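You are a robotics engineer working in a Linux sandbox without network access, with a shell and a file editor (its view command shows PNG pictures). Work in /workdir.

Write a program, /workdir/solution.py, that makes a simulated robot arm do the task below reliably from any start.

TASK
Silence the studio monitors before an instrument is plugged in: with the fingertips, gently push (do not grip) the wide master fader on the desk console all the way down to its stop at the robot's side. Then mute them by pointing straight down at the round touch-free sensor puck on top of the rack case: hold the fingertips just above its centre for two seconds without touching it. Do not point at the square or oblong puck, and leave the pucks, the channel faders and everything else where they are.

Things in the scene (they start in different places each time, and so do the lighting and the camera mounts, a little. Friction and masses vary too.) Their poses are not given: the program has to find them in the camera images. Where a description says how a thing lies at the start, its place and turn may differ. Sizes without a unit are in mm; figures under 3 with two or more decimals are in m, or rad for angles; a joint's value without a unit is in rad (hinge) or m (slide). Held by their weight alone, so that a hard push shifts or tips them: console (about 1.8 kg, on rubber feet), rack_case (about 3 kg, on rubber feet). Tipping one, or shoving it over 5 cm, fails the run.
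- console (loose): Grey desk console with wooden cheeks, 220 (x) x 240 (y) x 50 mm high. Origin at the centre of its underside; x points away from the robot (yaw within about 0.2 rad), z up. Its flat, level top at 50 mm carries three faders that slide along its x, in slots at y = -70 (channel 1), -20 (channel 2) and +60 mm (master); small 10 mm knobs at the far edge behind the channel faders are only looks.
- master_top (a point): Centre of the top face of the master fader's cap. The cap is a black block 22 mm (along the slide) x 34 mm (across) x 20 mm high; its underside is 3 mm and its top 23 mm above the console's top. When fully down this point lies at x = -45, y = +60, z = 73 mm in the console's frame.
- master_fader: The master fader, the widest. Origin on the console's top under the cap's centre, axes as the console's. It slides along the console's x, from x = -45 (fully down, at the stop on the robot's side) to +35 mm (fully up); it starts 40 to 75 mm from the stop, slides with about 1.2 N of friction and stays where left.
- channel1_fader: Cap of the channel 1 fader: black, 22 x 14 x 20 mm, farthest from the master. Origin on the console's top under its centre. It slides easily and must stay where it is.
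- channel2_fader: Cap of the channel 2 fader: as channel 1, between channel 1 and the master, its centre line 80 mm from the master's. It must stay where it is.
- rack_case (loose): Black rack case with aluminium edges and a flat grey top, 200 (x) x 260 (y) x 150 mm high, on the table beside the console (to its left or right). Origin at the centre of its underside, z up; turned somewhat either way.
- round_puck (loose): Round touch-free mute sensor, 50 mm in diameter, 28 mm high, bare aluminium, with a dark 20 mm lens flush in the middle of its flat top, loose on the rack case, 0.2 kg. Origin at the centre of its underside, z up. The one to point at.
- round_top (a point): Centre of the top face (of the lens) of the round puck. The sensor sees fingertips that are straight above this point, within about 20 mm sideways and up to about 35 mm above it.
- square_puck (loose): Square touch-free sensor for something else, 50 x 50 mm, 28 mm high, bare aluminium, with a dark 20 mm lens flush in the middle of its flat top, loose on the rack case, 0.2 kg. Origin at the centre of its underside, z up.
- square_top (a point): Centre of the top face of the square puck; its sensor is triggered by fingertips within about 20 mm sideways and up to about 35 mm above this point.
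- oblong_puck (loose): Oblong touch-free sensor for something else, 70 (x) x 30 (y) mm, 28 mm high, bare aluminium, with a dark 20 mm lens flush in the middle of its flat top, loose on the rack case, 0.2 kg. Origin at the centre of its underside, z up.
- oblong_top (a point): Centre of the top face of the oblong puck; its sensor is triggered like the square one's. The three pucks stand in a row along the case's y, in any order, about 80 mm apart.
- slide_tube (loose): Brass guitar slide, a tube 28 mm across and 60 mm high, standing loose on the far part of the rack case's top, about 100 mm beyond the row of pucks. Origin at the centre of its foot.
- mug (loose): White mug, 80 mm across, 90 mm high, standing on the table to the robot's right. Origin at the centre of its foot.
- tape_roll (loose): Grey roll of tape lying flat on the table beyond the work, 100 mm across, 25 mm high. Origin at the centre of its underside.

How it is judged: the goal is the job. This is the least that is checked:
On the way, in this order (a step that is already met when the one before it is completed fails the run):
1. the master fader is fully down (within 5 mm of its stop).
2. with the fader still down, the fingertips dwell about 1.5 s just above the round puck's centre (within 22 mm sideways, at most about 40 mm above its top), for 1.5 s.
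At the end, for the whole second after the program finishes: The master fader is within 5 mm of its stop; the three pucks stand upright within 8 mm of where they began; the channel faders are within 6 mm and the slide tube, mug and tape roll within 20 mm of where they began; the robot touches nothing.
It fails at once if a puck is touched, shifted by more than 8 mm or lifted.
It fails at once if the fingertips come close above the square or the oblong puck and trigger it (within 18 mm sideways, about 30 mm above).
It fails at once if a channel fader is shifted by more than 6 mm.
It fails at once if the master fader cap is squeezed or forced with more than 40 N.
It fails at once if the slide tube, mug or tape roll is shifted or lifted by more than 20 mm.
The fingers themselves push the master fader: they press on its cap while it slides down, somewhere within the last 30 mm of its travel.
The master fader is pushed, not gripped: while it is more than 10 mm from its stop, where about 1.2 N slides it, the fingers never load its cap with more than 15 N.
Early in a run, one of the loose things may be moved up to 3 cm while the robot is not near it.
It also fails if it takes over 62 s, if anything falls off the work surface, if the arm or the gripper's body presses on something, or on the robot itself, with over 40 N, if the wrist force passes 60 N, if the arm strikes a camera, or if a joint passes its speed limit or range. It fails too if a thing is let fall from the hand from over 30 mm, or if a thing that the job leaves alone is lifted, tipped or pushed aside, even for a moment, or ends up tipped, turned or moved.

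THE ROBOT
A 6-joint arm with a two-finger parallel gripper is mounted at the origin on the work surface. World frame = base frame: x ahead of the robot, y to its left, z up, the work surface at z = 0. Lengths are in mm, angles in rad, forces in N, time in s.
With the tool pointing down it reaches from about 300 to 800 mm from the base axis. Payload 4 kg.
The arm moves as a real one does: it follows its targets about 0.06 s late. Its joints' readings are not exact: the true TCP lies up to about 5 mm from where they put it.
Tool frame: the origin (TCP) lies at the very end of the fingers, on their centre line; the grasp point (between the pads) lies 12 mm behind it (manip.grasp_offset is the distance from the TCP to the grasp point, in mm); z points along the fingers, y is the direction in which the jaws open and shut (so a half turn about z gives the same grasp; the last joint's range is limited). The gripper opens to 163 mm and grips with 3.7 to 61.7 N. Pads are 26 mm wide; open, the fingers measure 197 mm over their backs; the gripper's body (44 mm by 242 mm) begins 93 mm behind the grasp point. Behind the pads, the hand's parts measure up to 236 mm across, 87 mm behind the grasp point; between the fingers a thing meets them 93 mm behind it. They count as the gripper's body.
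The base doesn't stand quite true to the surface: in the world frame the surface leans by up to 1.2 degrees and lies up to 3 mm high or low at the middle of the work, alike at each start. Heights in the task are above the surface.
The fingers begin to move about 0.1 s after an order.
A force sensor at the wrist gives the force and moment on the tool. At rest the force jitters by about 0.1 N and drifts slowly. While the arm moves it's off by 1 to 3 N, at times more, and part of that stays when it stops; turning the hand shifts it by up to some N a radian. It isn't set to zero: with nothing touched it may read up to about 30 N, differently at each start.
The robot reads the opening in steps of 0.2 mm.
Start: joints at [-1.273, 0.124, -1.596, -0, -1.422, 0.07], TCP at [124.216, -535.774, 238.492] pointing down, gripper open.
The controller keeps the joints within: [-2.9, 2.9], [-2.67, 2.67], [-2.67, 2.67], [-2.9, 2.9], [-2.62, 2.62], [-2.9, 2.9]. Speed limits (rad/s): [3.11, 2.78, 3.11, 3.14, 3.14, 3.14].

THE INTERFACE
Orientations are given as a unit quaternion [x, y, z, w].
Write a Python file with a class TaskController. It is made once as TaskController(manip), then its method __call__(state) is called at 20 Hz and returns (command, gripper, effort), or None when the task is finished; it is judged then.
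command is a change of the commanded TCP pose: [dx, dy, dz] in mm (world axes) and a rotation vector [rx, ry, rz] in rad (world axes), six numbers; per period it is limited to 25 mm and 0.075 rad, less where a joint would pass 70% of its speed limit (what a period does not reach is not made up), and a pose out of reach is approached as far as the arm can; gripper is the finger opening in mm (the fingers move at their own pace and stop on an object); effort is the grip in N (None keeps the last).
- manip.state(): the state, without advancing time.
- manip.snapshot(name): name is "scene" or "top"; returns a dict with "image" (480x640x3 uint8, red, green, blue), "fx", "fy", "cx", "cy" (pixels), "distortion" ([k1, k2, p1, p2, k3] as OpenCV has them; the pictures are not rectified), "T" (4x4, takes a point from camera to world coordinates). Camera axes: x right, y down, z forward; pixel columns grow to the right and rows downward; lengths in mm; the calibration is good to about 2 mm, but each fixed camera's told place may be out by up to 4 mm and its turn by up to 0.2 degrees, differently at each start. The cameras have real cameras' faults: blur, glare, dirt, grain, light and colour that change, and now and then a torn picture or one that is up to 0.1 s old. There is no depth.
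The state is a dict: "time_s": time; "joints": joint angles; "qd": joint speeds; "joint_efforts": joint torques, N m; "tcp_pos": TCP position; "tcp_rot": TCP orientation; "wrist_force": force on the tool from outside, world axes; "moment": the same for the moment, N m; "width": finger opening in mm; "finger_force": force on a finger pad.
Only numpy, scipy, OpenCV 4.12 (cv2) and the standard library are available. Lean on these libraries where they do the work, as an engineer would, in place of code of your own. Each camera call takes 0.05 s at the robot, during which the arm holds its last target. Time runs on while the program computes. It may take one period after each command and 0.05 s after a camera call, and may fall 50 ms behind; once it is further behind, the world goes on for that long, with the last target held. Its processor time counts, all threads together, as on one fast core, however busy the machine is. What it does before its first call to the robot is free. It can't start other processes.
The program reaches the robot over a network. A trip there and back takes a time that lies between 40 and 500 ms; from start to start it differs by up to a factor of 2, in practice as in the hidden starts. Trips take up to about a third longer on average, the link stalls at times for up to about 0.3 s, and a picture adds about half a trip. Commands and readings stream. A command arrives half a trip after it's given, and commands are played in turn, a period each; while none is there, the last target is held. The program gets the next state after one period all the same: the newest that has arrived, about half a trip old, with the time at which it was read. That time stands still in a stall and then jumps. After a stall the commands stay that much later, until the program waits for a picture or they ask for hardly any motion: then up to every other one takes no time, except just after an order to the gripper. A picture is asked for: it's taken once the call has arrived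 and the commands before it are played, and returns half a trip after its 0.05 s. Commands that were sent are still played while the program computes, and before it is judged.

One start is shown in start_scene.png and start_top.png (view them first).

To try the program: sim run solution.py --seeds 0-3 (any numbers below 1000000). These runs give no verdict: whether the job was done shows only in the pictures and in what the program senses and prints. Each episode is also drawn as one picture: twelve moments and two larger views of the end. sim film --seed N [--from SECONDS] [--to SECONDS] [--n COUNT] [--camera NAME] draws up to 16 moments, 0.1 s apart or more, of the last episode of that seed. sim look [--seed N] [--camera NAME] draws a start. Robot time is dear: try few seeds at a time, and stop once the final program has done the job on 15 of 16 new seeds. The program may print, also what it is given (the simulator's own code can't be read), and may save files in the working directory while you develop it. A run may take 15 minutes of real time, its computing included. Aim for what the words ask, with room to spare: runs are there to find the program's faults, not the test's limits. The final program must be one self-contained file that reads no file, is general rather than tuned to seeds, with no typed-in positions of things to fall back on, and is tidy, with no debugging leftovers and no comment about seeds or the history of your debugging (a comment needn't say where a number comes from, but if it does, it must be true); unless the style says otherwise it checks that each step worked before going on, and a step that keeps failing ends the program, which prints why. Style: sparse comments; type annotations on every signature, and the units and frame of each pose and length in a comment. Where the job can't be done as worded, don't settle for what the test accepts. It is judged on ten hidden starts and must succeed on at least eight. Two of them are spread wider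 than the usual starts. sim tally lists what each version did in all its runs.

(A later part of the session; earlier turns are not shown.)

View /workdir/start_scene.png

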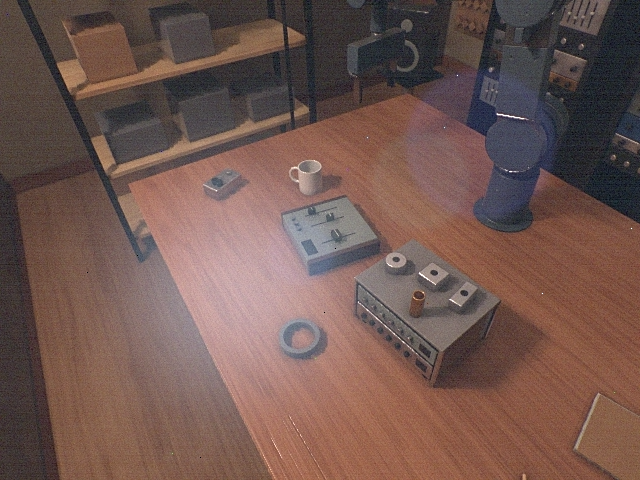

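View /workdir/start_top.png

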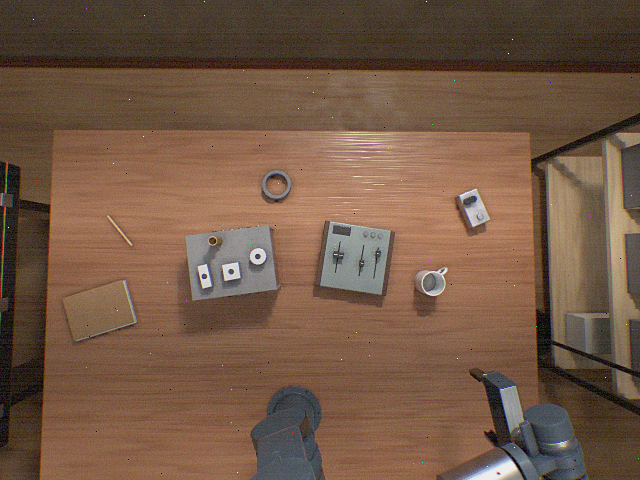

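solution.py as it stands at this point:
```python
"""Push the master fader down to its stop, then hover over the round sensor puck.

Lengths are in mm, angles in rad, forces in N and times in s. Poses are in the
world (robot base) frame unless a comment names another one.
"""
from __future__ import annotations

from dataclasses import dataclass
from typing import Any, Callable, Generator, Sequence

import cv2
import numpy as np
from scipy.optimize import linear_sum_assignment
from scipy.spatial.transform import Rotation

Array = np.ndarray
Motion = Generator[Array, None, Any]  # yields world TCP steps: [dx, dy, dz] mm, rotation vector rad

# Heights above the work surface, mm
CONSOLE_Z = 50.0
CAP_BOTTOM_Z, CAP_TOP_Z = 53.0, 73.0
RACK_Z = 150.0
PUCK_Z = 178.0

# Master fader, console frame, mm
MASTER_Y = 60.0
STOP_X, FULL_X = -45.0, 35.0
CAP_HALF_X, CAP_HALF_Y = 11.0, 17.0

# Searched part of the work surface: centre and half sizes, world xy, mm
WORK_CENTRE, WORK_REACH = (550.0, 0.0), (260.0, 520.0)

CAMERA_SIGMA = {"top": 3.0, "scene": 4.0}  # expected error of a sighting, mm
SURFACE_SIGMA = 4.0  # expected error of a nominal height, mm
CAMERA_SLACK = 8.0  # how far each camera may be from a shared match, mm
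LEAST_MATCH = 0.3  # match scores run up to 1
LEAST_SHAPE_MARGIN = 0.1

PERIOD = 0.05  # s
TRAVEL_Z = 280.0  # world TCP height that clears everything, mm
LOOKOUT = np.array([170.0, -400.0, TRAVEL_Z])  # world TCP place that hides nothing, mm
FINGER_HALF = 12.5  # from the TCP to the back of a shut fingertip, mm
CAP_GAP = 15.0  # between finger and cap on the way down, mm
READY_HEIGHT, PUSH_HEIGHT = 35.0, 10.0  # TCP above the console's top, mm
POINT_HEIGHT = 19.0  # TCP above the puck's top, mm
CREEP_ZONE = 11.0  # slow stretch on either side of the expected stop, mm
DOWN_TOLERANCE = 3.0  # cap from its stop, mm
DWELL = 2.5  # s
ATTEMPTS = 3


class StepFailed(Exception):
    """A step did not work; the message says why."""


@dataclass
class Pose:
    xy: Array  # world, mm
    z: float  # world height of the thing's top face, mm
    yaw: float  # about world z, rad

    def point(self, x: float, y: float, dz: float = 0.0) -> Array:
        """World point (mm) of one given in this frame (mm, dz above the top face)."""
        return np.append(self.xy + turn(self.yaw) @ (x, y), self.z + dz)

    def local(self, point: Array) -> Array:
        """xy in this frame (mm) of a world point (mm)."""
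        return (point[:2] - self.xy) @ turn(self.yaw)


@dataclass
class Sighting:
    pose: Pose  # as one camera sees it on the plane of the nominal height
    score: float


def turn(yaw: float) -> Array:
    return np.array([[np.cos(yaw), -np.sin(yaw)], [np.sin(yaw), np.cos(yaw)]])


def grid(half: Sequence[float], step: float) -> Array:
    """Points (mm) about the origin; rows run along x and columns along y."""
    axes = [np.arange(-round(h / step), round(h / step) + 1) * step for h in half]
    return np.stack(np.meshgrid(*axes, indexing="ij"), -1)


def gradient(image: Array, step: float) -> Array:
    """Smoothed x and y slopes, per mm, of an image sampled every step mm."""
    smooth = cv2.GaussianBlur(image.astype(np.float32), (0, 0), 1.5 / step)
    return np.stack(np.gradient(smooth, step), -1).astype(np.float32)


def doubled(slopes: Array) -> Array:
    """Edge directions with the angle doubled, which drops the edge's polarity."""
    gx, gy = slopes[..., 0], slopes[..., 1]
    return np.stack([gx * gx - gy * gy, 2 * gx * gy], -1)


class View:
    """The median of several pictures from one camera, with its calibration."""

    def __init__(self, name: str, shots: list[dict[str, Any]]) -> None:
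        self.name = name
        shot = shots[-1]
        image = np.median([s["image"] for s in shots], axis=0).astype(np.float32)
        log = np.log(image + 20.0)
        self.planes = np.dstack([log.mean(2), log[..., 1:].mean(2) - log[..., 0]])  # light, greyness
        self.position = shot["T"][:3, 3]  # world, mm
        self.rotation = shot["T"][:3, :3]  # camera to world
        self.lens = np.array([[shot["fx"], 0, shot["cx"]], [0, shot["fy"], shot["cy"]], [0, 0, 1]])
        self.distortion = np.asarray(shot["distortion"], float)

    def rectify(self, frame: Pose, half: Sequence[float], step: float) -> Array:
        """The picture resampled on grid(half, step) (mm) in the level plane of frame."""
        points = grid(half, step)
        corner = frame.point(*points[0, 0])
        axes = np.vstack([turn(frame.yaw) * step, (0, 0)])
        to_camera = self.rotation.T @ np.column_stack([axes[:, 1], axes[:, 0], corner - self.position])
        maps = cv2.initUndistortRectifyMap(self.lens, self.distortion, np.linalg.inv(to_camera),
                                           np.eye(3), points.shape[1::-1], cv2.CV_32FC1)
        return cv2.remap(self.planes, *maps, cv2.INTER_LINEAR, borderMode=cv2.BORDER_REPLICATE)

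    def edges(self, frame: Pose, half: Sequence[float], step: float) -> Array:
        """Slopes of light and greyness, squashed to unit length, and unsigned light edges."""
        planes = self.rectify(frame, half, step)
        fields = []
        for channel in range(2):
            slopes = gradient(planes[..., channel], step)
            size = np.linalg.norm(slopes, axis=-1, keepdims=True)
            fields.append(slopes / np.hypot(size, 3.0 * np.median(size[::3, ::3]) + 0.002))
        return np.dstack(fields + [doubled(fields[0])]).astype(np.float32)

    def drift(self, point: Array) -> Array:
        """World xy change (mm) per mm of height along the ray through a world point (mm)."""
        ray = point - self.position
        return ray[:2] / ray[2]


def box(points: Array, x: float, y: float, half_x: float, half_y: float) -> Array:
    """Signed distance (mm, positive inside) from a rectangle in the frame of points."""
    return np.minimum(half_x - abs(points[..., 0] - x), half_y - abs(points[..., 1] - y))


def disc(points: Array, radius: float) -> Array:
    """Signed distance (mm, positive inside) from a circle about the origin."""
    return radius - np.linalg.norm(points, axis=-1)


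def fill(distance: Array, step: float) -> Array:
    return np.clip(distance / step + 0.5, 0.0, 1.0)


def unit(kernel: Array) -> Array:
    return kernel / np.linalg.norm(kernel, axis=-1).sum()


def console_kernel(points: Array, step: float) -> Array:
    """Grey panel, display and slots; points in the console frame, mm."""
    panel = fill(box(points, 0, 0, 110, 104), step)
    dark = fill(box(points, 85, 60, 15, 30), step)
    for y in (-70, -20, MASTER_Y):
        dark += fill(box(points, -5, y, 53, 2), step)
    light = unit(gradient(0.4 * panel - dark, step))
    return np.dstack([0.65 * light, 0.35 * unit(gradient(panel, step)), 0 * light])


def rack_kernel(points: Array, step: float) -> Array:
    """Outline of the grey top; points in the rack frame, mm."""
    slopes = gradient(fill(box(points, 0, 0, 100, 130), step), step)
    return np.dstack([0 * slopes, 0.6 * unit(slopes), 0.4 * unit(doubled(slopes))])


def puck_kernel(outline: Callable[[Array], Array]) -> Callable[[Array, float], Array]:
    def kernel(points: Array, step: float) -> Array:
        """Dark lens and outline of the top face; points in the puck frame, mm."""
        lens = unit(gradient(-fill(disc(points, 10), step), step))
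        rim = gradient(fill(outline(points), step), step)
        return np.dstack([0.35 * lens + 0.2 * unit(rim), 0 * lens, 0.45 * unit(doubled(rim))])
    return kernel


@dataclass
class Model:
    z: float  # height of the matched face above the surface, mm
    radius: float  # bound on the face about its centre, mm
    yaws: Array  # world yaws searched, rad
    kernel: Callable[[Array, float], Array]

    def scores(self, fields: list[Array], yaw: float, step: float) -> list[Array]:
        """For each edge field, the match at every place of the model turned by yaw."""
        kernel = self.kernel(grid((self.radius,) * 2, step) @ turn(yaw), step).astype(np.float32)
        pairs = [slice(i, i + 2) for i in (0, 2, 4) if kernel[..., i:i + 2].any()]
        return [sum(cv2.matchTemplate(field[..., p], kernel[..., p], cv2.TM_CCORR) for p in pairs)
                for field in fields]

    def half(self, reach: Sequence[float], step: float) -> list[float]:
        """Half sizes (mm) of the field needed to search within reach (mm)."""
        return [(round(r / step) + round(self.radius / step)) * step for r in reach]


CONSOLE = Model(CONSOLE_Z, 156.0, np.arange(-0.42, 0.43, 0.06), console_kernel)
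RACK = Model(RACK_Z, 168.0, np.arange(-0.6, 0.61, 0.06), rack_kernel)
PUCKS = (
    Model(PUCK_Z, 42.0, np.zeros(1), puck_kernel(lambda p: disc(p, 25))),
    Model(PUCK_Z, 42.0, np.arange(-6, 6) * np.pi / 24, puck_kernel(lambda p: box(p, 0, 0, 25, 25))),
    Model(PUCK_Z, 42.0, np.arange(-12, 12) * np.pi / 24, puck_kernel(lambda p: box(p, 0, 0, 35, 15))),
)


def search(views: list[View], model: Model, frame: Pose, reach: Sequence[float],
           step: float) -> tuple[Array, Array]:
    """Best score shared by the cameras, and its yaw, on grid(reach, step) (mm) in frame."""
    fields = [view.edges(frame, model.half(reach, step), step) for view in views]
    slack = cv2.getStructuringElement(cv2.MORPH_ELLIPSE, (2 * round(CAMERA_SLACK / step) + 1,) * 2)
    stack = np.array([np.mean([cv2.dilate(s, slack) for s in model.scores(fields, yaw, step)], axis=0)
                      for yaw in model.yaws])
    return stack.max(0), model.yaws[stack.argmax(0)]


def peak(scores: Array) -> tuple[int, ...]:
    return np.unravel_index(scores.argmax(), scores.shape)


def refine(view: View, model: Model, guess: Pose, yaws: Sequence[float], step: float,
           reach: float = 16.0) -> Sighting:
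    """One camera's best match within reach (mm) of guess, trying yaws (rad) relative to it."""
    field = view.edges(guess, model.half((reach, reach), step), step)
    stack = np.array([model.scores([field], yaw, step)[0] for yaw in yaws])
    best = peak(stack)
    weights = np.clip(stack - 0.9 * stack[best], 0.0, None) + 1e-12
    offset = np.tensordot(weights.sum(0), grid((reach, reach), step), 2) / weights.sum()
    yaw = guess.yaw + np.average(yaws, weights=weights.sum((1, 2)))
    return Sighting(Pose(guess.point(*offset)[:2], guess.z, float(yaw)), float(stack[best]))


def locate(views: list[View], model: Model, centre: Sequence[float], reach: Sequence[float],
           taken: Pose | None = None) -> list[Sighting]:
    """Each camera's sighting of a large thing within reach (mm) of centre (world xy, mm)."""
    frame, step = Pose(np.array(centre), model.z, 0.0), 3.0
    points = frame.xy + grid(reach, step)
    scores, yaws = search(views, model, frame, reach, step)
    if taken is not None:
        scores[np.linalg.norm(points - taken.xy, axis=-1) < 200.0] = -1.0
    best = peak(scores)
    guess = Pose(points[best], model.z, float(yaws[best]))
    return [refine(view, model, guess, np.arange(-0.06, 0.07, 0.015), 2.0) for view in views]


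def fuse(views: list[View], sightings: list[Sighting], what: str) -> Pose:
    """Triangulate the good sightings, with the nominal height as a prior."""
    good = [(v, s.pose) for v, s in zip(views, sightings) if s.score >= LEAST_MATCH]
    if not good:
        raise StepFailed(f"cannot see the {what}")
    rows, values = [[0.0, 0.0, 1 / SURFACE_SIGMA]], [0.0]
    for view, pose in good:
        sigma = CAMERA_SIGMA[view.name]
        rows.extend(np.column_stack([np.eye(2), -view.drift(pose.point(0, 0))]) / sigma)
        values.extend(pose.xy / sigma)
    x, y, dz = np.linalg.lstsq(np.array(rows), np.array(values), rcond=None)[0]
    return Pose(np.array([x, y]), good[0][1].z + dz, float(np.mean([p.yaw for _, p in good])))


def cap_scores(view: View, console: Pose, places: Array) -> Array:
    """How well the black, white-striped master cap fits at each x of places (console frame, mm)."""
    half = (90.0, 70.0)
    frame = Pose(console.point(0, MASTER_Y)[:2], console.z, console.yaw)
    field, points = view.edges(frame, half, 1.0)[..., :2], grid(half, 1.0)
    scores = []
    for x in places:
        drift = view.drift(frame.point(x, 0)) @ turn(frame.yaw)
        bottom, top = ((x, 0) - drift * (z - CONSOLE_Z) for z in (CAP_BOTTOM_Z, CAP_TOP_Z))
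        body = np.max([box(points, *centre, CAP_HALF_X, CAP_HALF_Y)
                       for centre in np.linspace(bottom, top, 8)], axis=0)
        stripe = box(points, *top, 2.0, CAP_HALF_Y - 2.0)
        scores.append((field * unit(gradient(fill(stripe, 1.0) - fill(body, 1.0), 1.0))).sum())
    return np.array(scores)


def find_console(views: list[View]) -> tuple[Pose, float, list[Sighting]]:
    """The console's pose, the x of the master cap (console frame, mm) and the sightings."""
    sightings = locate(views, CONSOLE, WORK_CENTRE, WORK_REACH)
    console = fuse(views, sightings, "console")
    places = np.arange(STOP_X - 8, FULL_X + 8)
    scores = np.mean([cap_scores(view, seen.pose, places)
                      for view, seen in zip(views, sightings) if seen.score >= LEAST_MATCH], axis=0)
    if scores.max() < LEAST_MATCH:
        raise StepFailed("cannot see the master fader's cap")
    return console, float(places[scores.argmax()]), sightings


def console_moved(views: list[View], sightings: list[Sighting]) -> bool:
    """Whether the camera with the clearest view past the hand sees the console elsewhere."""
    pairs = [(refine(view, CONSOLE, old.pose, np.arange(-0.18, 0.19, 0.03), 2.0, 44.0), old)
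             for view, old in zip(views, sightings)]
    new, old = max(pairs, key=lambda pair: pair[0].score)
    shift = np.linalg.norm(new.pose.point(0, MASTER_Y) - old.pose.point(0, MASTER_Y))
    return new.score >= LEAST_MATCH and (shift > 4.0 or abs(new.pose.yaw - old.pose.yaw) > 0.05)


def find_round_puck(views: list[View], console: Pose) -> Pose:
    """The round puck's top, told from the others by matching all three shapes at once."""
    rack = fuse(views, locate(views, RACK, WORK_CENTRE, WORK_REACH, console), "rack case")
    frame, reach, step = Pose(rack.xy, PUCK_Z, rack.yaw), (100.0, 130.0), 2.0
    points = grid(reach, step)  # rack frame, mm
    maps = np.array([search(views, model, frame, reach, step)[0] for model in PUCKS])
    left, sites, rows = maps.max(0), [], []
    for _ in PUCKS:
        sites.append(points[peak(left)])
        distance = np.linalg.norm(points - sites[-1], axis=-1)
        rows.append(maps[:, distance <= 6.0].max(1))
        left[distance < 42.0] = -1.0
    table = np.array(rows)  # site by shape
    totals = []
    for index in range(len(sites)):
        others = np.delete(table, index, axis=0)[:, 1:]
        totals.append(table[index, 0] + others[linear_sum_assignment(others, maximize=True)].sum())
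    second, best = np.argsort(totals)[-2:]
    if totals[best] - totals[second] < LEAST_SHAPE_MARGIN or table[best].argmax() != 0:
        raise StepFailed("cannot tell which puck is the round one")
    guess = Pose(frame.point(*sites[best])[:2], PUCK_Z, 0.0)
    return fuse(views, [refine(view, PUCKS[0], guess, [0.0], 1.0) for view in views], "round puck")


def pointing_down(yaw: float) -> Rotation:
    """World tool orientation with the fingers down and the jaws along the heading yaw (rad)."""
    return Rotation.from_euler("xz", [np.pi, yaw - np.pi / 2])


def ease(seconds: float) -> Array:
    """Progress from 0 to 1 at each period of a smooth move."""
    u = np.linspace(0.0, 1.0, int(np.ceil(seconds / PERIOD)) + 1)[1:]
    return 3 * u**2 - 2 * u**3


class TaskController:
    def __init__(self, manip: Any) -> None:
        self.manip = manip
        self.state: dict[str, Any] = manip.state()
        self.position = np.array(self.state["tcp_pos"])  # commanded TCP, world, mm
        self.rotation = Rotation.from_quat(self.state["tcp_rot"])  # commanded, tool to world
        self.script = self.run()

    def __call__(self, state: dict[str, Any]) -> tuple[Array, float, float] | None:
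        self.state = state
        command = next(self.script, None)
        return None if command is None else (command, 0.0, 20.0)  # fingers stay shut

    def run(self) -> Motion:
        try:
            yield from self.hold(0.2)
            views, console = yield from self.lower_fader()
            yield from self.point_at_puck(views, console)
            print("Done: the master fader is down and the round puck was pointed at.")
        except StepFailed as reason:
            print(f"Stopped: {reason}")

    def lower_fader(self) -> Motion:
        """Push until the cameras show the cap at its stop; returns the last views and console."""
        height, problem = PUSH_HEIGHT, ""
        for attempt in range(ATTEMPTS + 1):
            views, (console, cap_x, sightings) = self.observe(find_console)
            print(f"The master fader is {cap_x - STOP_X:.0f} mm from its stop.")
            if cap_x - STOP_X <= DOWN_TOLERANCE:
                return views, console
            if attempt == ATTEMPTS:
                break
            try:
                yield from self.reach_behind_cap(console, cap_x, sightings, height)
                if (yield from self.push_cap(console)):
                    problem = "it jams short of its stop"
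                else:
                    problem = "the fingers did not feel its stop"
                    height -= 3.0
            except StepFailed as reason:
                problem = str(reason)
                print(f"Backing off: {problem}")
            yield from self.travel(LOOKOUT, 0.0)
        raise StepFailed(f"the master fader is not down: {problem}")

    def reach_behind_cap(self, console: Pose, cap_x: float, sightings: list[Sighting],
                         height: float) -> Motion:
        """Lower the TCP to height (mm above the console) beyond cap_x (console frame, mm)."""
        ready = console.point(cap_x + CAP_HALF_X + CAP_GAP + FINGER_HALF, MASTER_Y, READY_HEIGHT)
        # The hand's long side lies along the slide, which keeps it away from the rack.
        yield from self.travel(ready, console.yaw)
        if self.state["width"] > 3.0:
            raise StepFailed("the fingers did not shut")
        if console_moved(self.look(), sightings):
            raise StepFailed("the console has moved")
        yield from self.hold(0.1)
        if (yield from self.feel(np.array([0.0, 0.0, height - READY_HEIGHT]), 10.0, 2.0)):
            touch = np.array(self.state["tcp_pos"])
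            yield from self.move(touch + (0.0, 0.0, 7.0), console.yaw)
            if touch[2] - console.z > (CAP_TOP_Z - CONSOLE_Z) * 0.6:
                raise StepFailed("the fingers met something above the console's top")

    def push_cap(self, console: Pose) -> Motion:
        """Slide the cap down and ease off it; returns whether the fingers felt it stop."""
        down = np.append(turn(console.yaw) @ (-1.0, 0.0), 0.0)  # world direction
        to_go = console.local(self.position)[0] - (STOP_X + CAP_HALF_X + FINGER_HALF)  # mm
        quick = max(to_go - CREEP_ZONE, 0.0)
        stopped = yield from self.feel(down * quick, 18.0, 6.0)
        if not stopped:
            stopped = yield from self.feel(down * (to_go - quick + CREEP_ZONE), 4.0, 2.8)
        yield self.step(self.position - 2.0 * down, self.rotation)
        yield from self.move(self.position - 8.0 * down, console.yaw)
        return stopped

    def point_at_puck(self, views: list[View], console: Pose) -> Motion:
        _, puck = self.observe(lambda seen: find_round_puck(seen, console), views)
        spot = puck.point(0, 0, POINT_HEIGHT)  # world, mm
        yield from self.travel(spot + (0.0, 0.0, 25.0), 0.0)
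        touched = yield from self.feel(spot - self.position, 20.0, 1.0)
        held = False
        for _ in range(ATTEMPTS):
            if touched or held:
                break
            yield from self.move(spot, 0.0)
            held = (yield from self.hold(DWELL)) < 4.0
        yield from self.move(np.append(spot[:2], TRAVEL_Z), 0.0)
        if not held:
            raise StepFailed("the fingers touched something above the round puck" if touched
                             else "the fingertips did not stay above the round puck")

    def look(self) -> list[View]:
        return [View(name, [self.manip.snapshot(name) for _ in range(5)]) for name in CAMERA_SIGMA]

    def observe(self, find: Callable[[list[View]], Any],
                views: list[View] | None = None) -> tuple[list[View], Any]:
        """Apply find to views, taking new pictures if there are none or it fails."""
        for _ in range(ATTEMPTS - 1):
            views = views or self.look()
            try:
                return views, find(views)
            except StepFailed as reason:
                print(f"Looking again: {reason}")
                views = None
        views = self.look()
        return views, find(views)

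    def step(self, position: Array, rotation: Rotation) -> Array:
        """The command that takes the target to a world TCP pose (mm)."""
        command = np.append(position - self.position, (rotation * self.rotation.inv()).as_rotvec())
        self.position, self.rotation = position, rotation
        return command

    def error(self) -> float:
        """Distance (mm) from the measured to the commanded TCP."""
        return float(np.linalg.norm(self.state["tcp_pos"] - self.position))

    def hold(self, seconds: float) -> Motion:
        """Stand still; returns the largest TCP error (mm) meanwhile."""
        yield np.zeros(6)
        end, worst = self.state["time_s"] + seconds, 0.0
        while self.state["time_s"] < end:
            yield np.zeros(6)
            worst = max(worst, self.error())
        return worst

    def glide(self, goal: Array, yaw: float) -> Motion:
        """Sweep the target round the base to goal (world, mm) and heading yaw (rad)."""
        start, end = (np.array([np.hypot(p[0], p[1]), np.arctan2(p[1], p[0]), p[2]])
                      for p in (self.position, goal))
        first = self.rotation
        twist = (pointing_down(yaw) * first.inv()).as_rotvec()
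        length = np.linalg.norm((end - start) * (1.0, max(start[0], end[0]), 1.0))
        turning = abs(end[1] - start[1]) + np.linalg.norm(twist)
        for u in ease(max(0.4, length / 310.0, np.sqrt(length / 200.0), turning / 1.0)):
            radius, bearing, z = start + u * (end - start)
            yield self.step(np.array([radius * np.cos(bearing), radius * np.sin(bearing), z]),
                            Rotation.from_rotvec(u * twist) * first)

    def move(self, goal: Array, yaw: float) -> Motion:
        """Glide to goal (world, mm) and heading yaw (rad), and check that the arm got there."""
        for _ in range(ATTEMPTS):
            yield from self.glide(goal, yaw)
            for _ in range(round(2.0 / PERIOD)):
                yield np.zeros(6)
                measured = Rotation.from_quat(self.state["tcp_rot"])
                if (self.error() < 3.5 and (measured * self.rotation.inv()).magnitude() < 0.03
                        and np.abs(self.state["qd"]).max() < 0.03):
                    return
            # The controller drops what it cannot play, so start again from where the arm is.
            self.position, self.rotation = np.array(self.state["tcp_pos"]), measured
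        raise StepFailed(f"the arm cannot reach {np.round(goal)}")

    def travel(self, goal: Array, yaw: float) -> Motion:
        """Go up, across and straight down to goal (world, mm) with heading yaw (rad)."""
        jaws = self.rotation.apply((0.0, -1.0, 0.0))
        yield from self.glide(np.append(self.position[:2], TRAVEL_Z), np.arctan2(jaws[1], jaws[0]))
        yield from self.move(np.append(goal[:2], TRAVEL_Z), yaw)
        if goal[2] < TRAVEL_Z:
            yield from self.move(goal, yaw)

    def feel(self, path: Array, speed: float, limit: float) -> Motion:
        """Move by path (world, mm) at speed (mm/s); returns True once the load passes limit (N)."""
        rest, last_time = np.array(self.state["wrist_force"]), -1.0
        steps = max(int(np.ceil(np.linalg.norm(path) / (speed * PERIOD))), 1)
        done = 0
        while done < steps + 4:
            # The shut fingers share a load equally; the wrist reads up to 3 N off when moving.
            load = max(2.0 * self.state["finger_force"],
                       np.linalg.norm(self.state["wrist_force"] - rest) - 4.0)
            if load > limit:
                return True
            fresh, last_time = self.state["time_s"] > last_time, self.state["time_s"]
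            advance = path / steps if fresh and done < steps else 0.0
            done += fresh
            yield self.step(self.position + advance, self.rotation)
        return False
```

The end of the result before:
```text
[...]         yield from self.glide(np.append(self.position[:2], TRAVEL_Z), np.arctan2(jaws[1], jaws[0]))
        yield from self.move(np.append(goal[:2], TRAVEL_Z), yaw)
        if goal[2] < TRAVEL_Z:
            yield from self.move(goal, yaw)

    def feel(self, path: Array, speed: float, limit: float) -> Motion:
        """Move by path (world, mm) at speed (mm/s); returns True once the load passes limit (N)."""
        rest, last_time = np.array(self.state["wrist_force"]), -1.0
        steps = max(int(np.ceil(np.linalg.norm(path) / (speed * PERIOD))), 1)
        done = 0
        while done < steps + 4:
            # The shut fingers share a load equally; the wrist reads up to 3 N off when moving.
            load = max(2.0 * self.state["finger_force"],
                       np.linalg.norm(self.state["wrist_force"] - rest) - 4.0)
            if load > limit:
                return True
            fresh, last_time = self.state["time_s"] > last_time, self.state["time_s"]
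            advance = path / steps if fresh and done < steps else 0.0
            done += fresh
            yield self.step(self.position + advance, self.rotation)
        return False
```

```bash
cd /workdir; python3 - <<'E'
s=open('solution.py').read()
for a,b in [("# world yaws searched, rad","# yaws searched, relative to the search frame, rad"),
("spot - self.position, 20.0, 1.0)","spot - self.position, 20.0, 3.0)"),
("turning / 1.0)","turning)"),
("+ np.linalg.norm(twist)\n","+ np.linalg.norm(twist)  # rad, taken at 1 rad/s\n"),
("max(start[0], end[0]), 1.0))\n","max(start[0], end[0]), 1.0))  # mm\n"),
("    half = (90.0, 70.0)\n","    half = (90.0, 70.0)  # patch about the slot, console axes, mm\n"),
("FULL_X + 8)\n","FULL_X + 8)  # console frame, mm\n"),
('touch = np.array(self.state["tcp_pos"])\n','touch = np.array(self.state["tcp_pos"])  # world, mm\n'),
("        ready = console.point(cap_x + CAP_HALF_X + CAP_GAP + FINGER_HALF, MASTER_Y, READY_HEIGHT)\n",
 "        behind = cap_x + CAP_HALF_X + CAP_GAP + FINGER_HALF  # console frame, mm\n        ready = console.point(behind, MASTER_Y, READY_HEIGHT)  # world, mm\n"),
("quick = max(to_go - CREEP_ZONE, 0.0)\n","quick = max(to_go - CREEP_ZONE, 0.0)  # mm\n"),
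("    points = frame.xy + grid(reach, step)\n","    points = frame.xy + grid(reach, step)  # world, mm\n"),
('''    """Each camera's sighting of a large thing within reach (mm) of centre (world xy, mm)."""
    frame, step = Pose(np.array(centre), model.z, 0.0), 3.0
''','''    """Each camera's sighting of a large thing in the work area, away from the place taken."""
    frame, reach, step = Pose(np.array(WORK_CENTRE), model.z, 0.0), WORK_REACH, 3.0
'''),
('''model: Model, centre: Sequence[float], reach: Sequence[float],
           taken''','model: Model, taken'),
("CONSOLE, WORK_CENTRE, WORK_REACH)","CONSOLE)"),("RACK, WORK_CENTRE, WORK_REACH, console","RACK, console"),
("PUCKS = (\n","PUCKS = (  # round, square, oblong; outlines in the puck frame, mm\n"),
("# The shut fingers share a load equally; the wrist reads up to 3 N off when moving.","# A pad reads half the load on the shut fingers; the wrist reads a few N off when moving."),
]:
    assert a in s,a; s=s.replace(a,b)
open('solution.py','w').write(s)
E
cat solution.py wrap.py > dev.py; sim run dev.py --seeds 15;  sim run dev.py --seeds 23
```

```text
seed 15: ran (34.63 s, 2.81 s of it while the program computed)
  peaks (forces smoothed over 0.04 s; joint_speed as a share of its limit): {'wrist_N': 5.38, 'joint_speed': 0.26}
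  printed:
      con [ 653.1 -290.5] 50.9 -0.182 [0.82, 0.82]
    The master fader is 52 mm from its stop.
      feel 11.075 [  0.   0. -25.] False load 0 0.0 [ 708.7 -240.3   61.4] None
      feel 14.425 [-55.1  10.2   0. ] False load 1.2 0.8 [ 653.3 -230.    61.9] [-10.8  59.5]
      feel 16.825 [-21.6   4.    0. ] True load 2.3 3.3 [ 645.1 -228.5   61.7] [-19.1  59.5]
      con [ 653.2 -290.5] 50.9 -0.182 [0.81, 0.82]
    The master fader is 0 mm from its stop.
      puck [667.6 108.2] 178.3
      feel 29.375 [  0.   0. -25.] False load 0 0.0 [667.5 107.6 197.5] [-58.1 394.1]
    Done: the master fader is down and the round puck was pointed at.
seed 15 drawn, picture: /workdir/pics/film_18_15.png
1 run
seed 23: ran (36.73 s, 2.9 s of it while the program computed)
  peaks (forces smoothed over 0.04 s; joint_speed as a share of its limit): {'wrist_N': 5.7, 'joint_speed': 0.25}
  printed:
      con [ 670.1 -211.4] 50.0 -0.158 [0.81, 0.83]
    The master fader is 57 mm from its stop.
      feel 11.7833 [  0.   0. -25.] False load 0 0.0 [ 729.4 -160.7   60.5] None
      feel 15.3833 [-60.2   9.6   0. ] False load 1.2 0.8 [ 668.9 -150.8   61. ] [-10.8  59.7]
      feel 17.9833 [-21.7   3.5   0. ] True load 2.3 3.3 [ 659.9 -149.4   60.9] [-19.9  59.6]
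      con [ 670.2 -211.4] 50.0 -0.158 [0.81, 0.83]
    The master fader is -1 mm from its stop.
      puck [646.2 228. ] 177.3
      feel 31.4583 [  0.   0. -25.] False load 0 0.0 [646.1 227.4 196.5] [-92.9 429.6]
    Done: the master fader is down and the round puck was pointed at.
seed 23 drawn, picture: /workdir/pics/film_19_23.png
1 run
```

```bash
cd /workdir; sim run solution.py --seeds 2000-2007
```

```text
seed 2000: ran (35.72 s, 2.79 s of it while the program computed)
  peaks (forces smoothed over 0.04 s; joint_speed as a share of its limit): {'wrist_N': 5.92, 'joint_speed': 0.27}
  printed:
    The master fader is 63 mm from its stop.
    The master fader is -1 mm from its stop.
    Done: the master fader is down and the round puck was pointed at.
seed 2001: ran (37.83 s, 2.96 s of it while the program computed)
  peaks (forces smoothed over 0.04 s; joint_speed as a share of its limit): {'wrist_N': 6.39, 'joint_speed': 0.23}
  printed:
    The master fader is 43 mm from its stop.
    The master fader is -1 mm from its stop.
    Done: the master fader is down and the round puck was pointed at.
seed 2002: ran (36.33 s, 2.97 s of it while the program computed)
  peaks (forces smoothed over 0.04 s; joint_speed as a share of its limit): {'wrist_N': 4.05, 'joint_speed': 0.24}
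  printed:
    The master fader is 66 mm from its stop.
    The master fader is -1 mm from its stop.
    Done: the master fader is down and the round puck was pointed at.
seed 2003: ran (37.16 s, 2.9 s of it while the program computed)
  peaks (forces smoothed over 0.04 s; joint_speed as a share of its limit): {'wrist_N': 5.36, 'joint_speed': 0.24}
  printed:
    The master fader is 65 mm from its stop.
    The master fader is -1 mm from its stop.
    Done: the master fader is down and the round puck was pointed at.
seed 2004: ran (37.03 s, 3.03 s of it while the program computed)
  peaks (forces smoothed over 0.04 s; joint_speed as a share of its limit): {'wrist_N': 5.01, 'joint_speed': 0.24}
  printed:
    The master fader is 57 mm from its stop.
    The master fader is 0 mm from its stop.
    Done: the master fader is down and the round puck was pointed at.
seed 2005: ran (33.99 s, 2.85 s of it while the program computed)
  peaks (forces smoothed over 0.04 s; joint_speed as a share of its limit): {'wrist_N': 4.72, 'joint_speed': 0.24}
  printed:
    The master fader is 62 mm from its stop.
    The master fader is 0 mm from its stop.
    Done: the master fader is down and the round puck was pointed at.
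seed 2006: ran (36.8 s, 2.94 s of it while the program computed)
  peaks (forces smoothed over 0.04 s; joint_speed as a share of its limit): {'wrist_N': 4.49, 'joint_speed': 0.3}
  printed:
    The master fader is 69 mm from its stop.
    The master fader is -1 mm from its stop.
    Done: the master fader is down and the round puck was pointed at.
seed 2007: ran (34.4 s, 2.92 s of it while the program computed)
  peaks (forces smoothed over 0.04 s; joint_speed as a share of its limit): {'wrist_N': 4.78, 'joint_speed': 0.31}
  printed:
    The master fader is 45 mm from its stop.
    The master fader is 0 mm from its stop.
    Done: the master fader is down and the round puck was pointed at.
seed 2000 drawn, picture: /workdir/pics/film_27_2000.png
seed 2001 drawn, picture: /workdir/pics/film_27_2001.png
seed 2002 drawn, picture: /workdir/pics/film_27_2002.png
seed 2003 drawn, picture: /workdir/pics/film_27_2003.png
seed 2004 drawn, picture: /workdir/pics/film_27_2004.png
seed 2005 drawn, picture: /workdir/pics/film_27_2005.png
seed 2006 drawn, picture: /workdir/pics/film_27_2006.png
seed 2007 drawn, picture: /workdir/pics/film_27_2007.png
8 run
```

```bash
cd /workdir; sim run solution.py --seeds 2008-2015 | tee b2.txt; sim tally
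```

```text
seed 2008: ran (34.08 s, 2.84 s of it while the program computed)
  peaks (forces smoothed over 0.04 s; joint_speed as a share of its limit): {'wrist_N': 5.42, 'joint_speed': 0.33}
  printed:
    The master fader is 47 mm from its stop.
    The master fader is 0 mm from its stop.
    Done: the master fader is down and the round puck was pointed at.
seed 2009: ran (33.72 s, 2.86 s of it while the program computed)
  peaks (forces smoothed over 0.04 s; joint_speed as a share of its limit): {'wrist_N': 5.64, 'joint_speed': 0.25}
  printed:
    The master fader is 52 mm from its stop.
    The master fader is -1 mm from its stop.
    Done: the master fader is down and the round puck was pointed at.
seed 2010: ran (34.19 s, 2.88 s of it while the program computed)
  peaks (forces smoothed over 0.04 s; joint_speed as a share of its limit): {'wrist_N': 4.51, 'joint_speed': 0.26}
  printed:
    The master fader is 61 mm from its stop.
    The master fader is 0 mm from its stop.
    Done: the master fader is down and the round puck was pointed at.
seed 2011: ran (36.37 s, 2.97 s of it while the program computed)
  peaks (forces smoothed over 0.04 s; joint_speed as a share of its limit): {'wrist_N': 4.71, 'joint_speed': 0.25}
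  printed:
    The master fader is 56 mm from its stop.
    The master fader is 0 mm from its stop.
    Done: the master fader is down and the round puck was pointed at.
seed 2012: ran (31.84 s, 2.91 s of it while the program computed)
  peaks (forces smoothed over 0.04 s; joint_speed as a share of its limit): {'wrist_N': 4.31, 'joint_speed': 0.34}
  printed:
    The master fader is 59 mm from its stop.
    The master fader is -2 mm from its stop.
    Done: the master fader is down and the round puck was pointed at.
seed 2013: ran (36.02 s, 2.78 s of it while the program computed)
  peaks (forces smoothed over 0.04 s; joint_speed as a share of its limit): {'wrist_N': 4.53, 'joint_speed': 0.25}
  printed:
    The master fader is 51 mm from its stop.
    The master fader is 0 mm from its stop.
    Done: the master fader is down and the round puck was pointed at.
seed 2014: ran (36.41 s, 2.93 s of it while the program computed)
  peaks (forces smoothed over 0.04 s; joint_speed as a share of its limit): {'wrist_N': 4.84, 'joint_speed': 0.25}
  printed:
    The master fader is 53 mm from its stop.
    The master fader is -1 mm from its stop.
    Done: the master fader is down and the round puck was pointed at.
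seed 2015: ran (36.69 s, 2.76 s of it while the program computed)
  peaks (forces smoothed over 0.04 s; joint_speed as a share of its limit): {'wrist_N': 4.66, 'joint_speed': 0.32}
  printed:
    The master fader is 74 mm from its stop.
    The master fader is 0 mm from its stop.
    Done: the master fader is down and the round puck was pointed at.
seed 2008 drawn, picture: /workdir/pics/film_35_2008.png
seed 2009 drawn, picture: /workdir/pics/film_35_2009.png
seed 2010 drawn, picture: /workdir/pics/film_35_2010.png
seed 2011 drawn, picture: /workdir/pics/film_35_2011.png
seed 2012 drawn, picture: /workdir/pics/film_35_2012.png
seed 2013 drawn, picture: /workdir/pics/film_35_2013.png
seed 2014 drawn, picture: /workdir/pics/film_35_2014.png
seed 2015 drawn, picture: /workdir/pics/film_35_2015.png
8 run
version 1, probe.py: 2 runs, on seeds 0-1; peak wrist force 0 N, highest fall 0 mm, largest shift of a thing to be left alone 0 mm
version 2, probe.py: 7 runs, on seeds 11,14,17,21,31,33,39; peak wrist force 0 N, highest fall 0 mm, largest shift of a thing to be left alone 0 mm
version 3, dev.py: 2 runs, on seeds 0-1; peak wrist force 7 N, highest fall 0 mm, largest shift of a thing to be left alone 1 mm
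version 4, dev.py: 4 runs, on seeds 100-103; peak wrist force 6 N, highest fall 0 mm, largest shift of a thing to be left alone 0 mm
version 5, dev.py: 1 runs, on seeds 101; peak wrist force 6 N, highest fall 0 mm, largest shift of a thing to be left alone 0 mm
version 6, dev.py: 1 runs, on seeds 101; peak wrist force 16 N, highest fall 0 mm, largest shift of a thing to be left alone 0 mm
version 7, dev.py: 2 runs, on seeds 15,23; peak wrist force 6 N, highest fall 0 mm, largest shift of a thing to be left alone 0 mm
version 8, solution.py as it stands: 16 runs, on seeds 2000-2015; peak wrist force 6 N, highest fall 0 mm, largest shift of a thing to be left alone 0 mm
```

```bash
cd /workdir; mkdir -p chk; i=2000; for T in 35.7 37.8 36.3 37.2 37.0 34.0 36.8 34.4 34.1 33.7 34.2 36.4 31.8 36.0 36.4 36.7; do a=$(python3 -c "print($T-3.2)"); p=$(sim film --seed $i --from $a --to $T --n 2 --camera scene | awk '{print $2}'); cp $p chk/$i.png; i=$((i+1)); done; python3 -c "
import cv2;print(cv2.imread('chk/2000.png').shape)"
```

View /workdir/chk/2000.png

```text
(450, 1200, 3)
```

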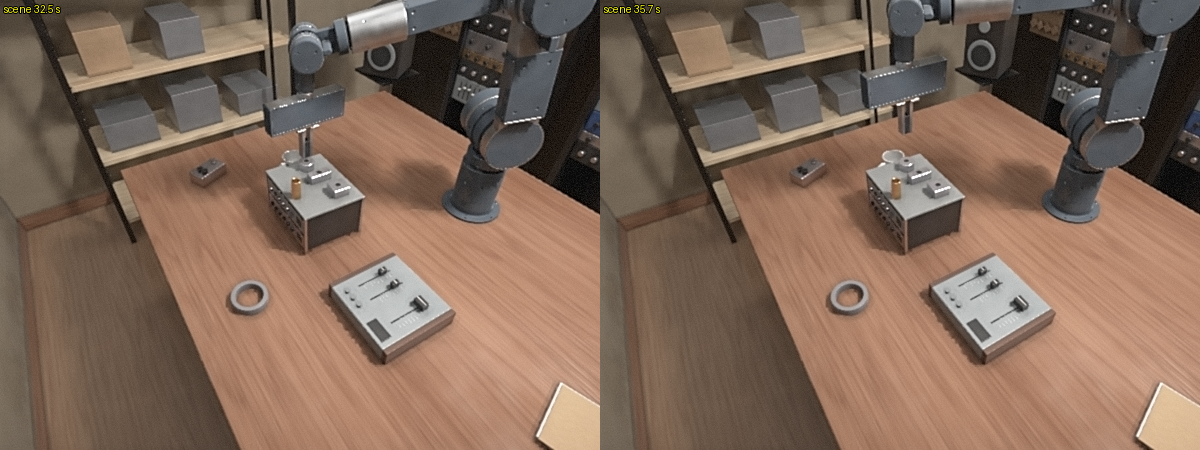

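```bash
cd /workdir; python3 -c "
import cv2,numpy as np
t=[cv2.resize(cv2.imread(f'chk/{s}.png')[110:370,215:515],None,fx=1.6,fy=1.6,interpolation=cv2.INTER_CUBIC) for s in range(2000,2016)]
cv2.imwrite('o.png',np.vstack([np.hstack(t[i*4:i*4+4]) for i in range(4)]))"; grep -nE "DBG|seed|pickle|open\(" solution.py
```

View /workdir/o.png

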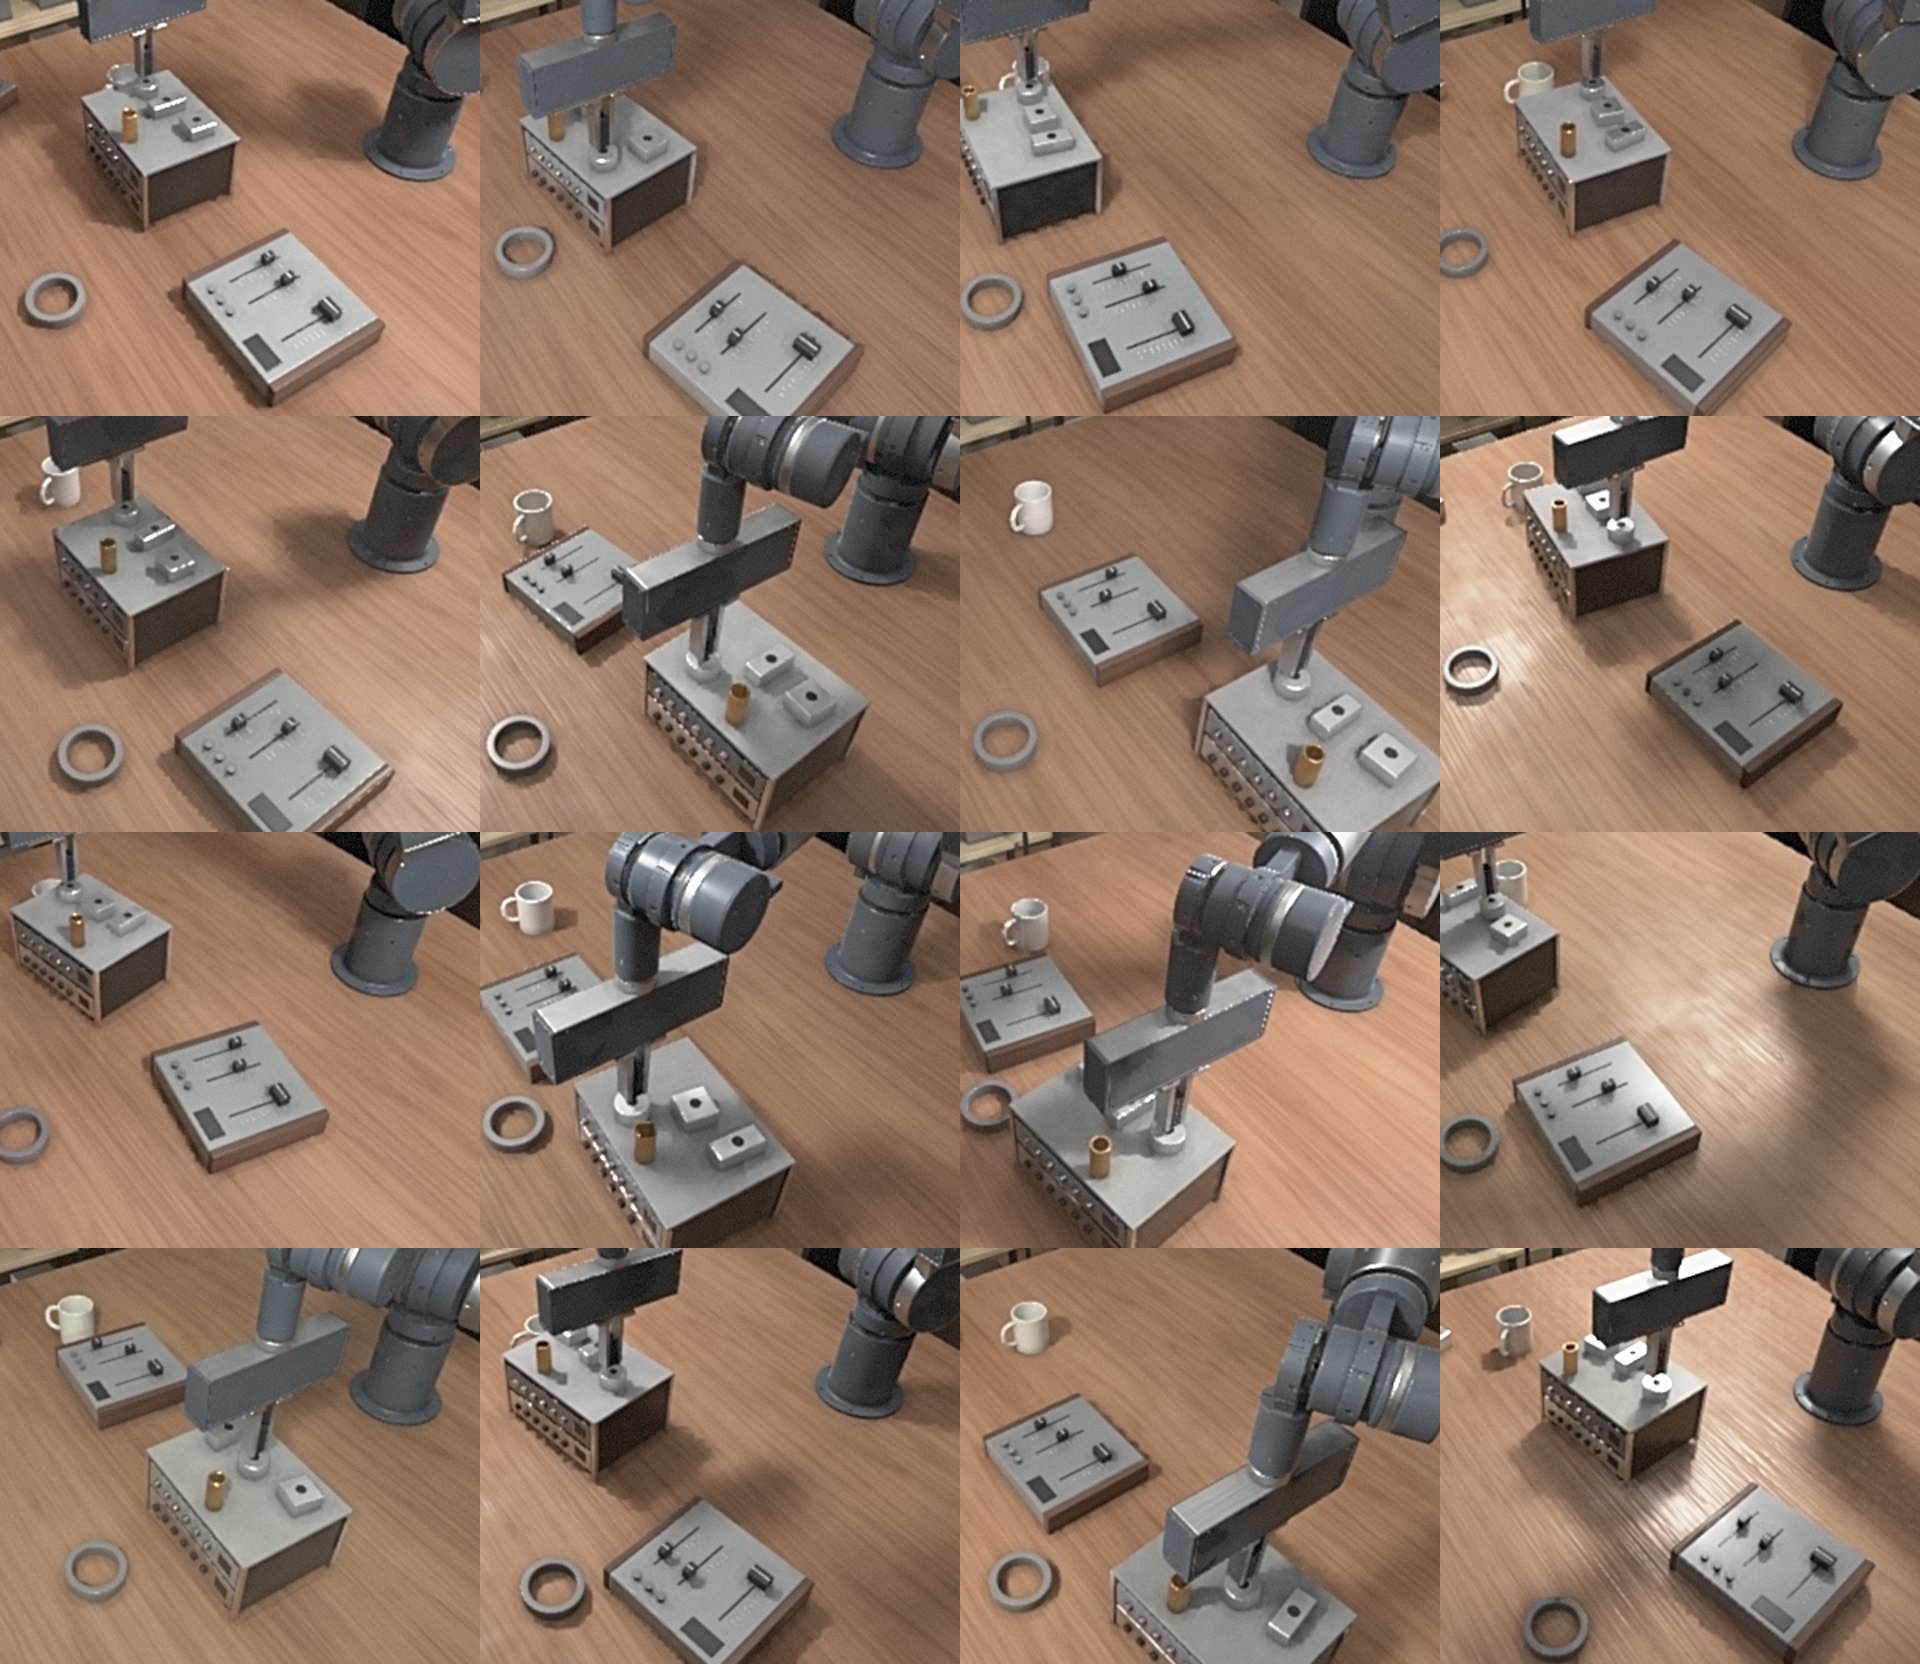

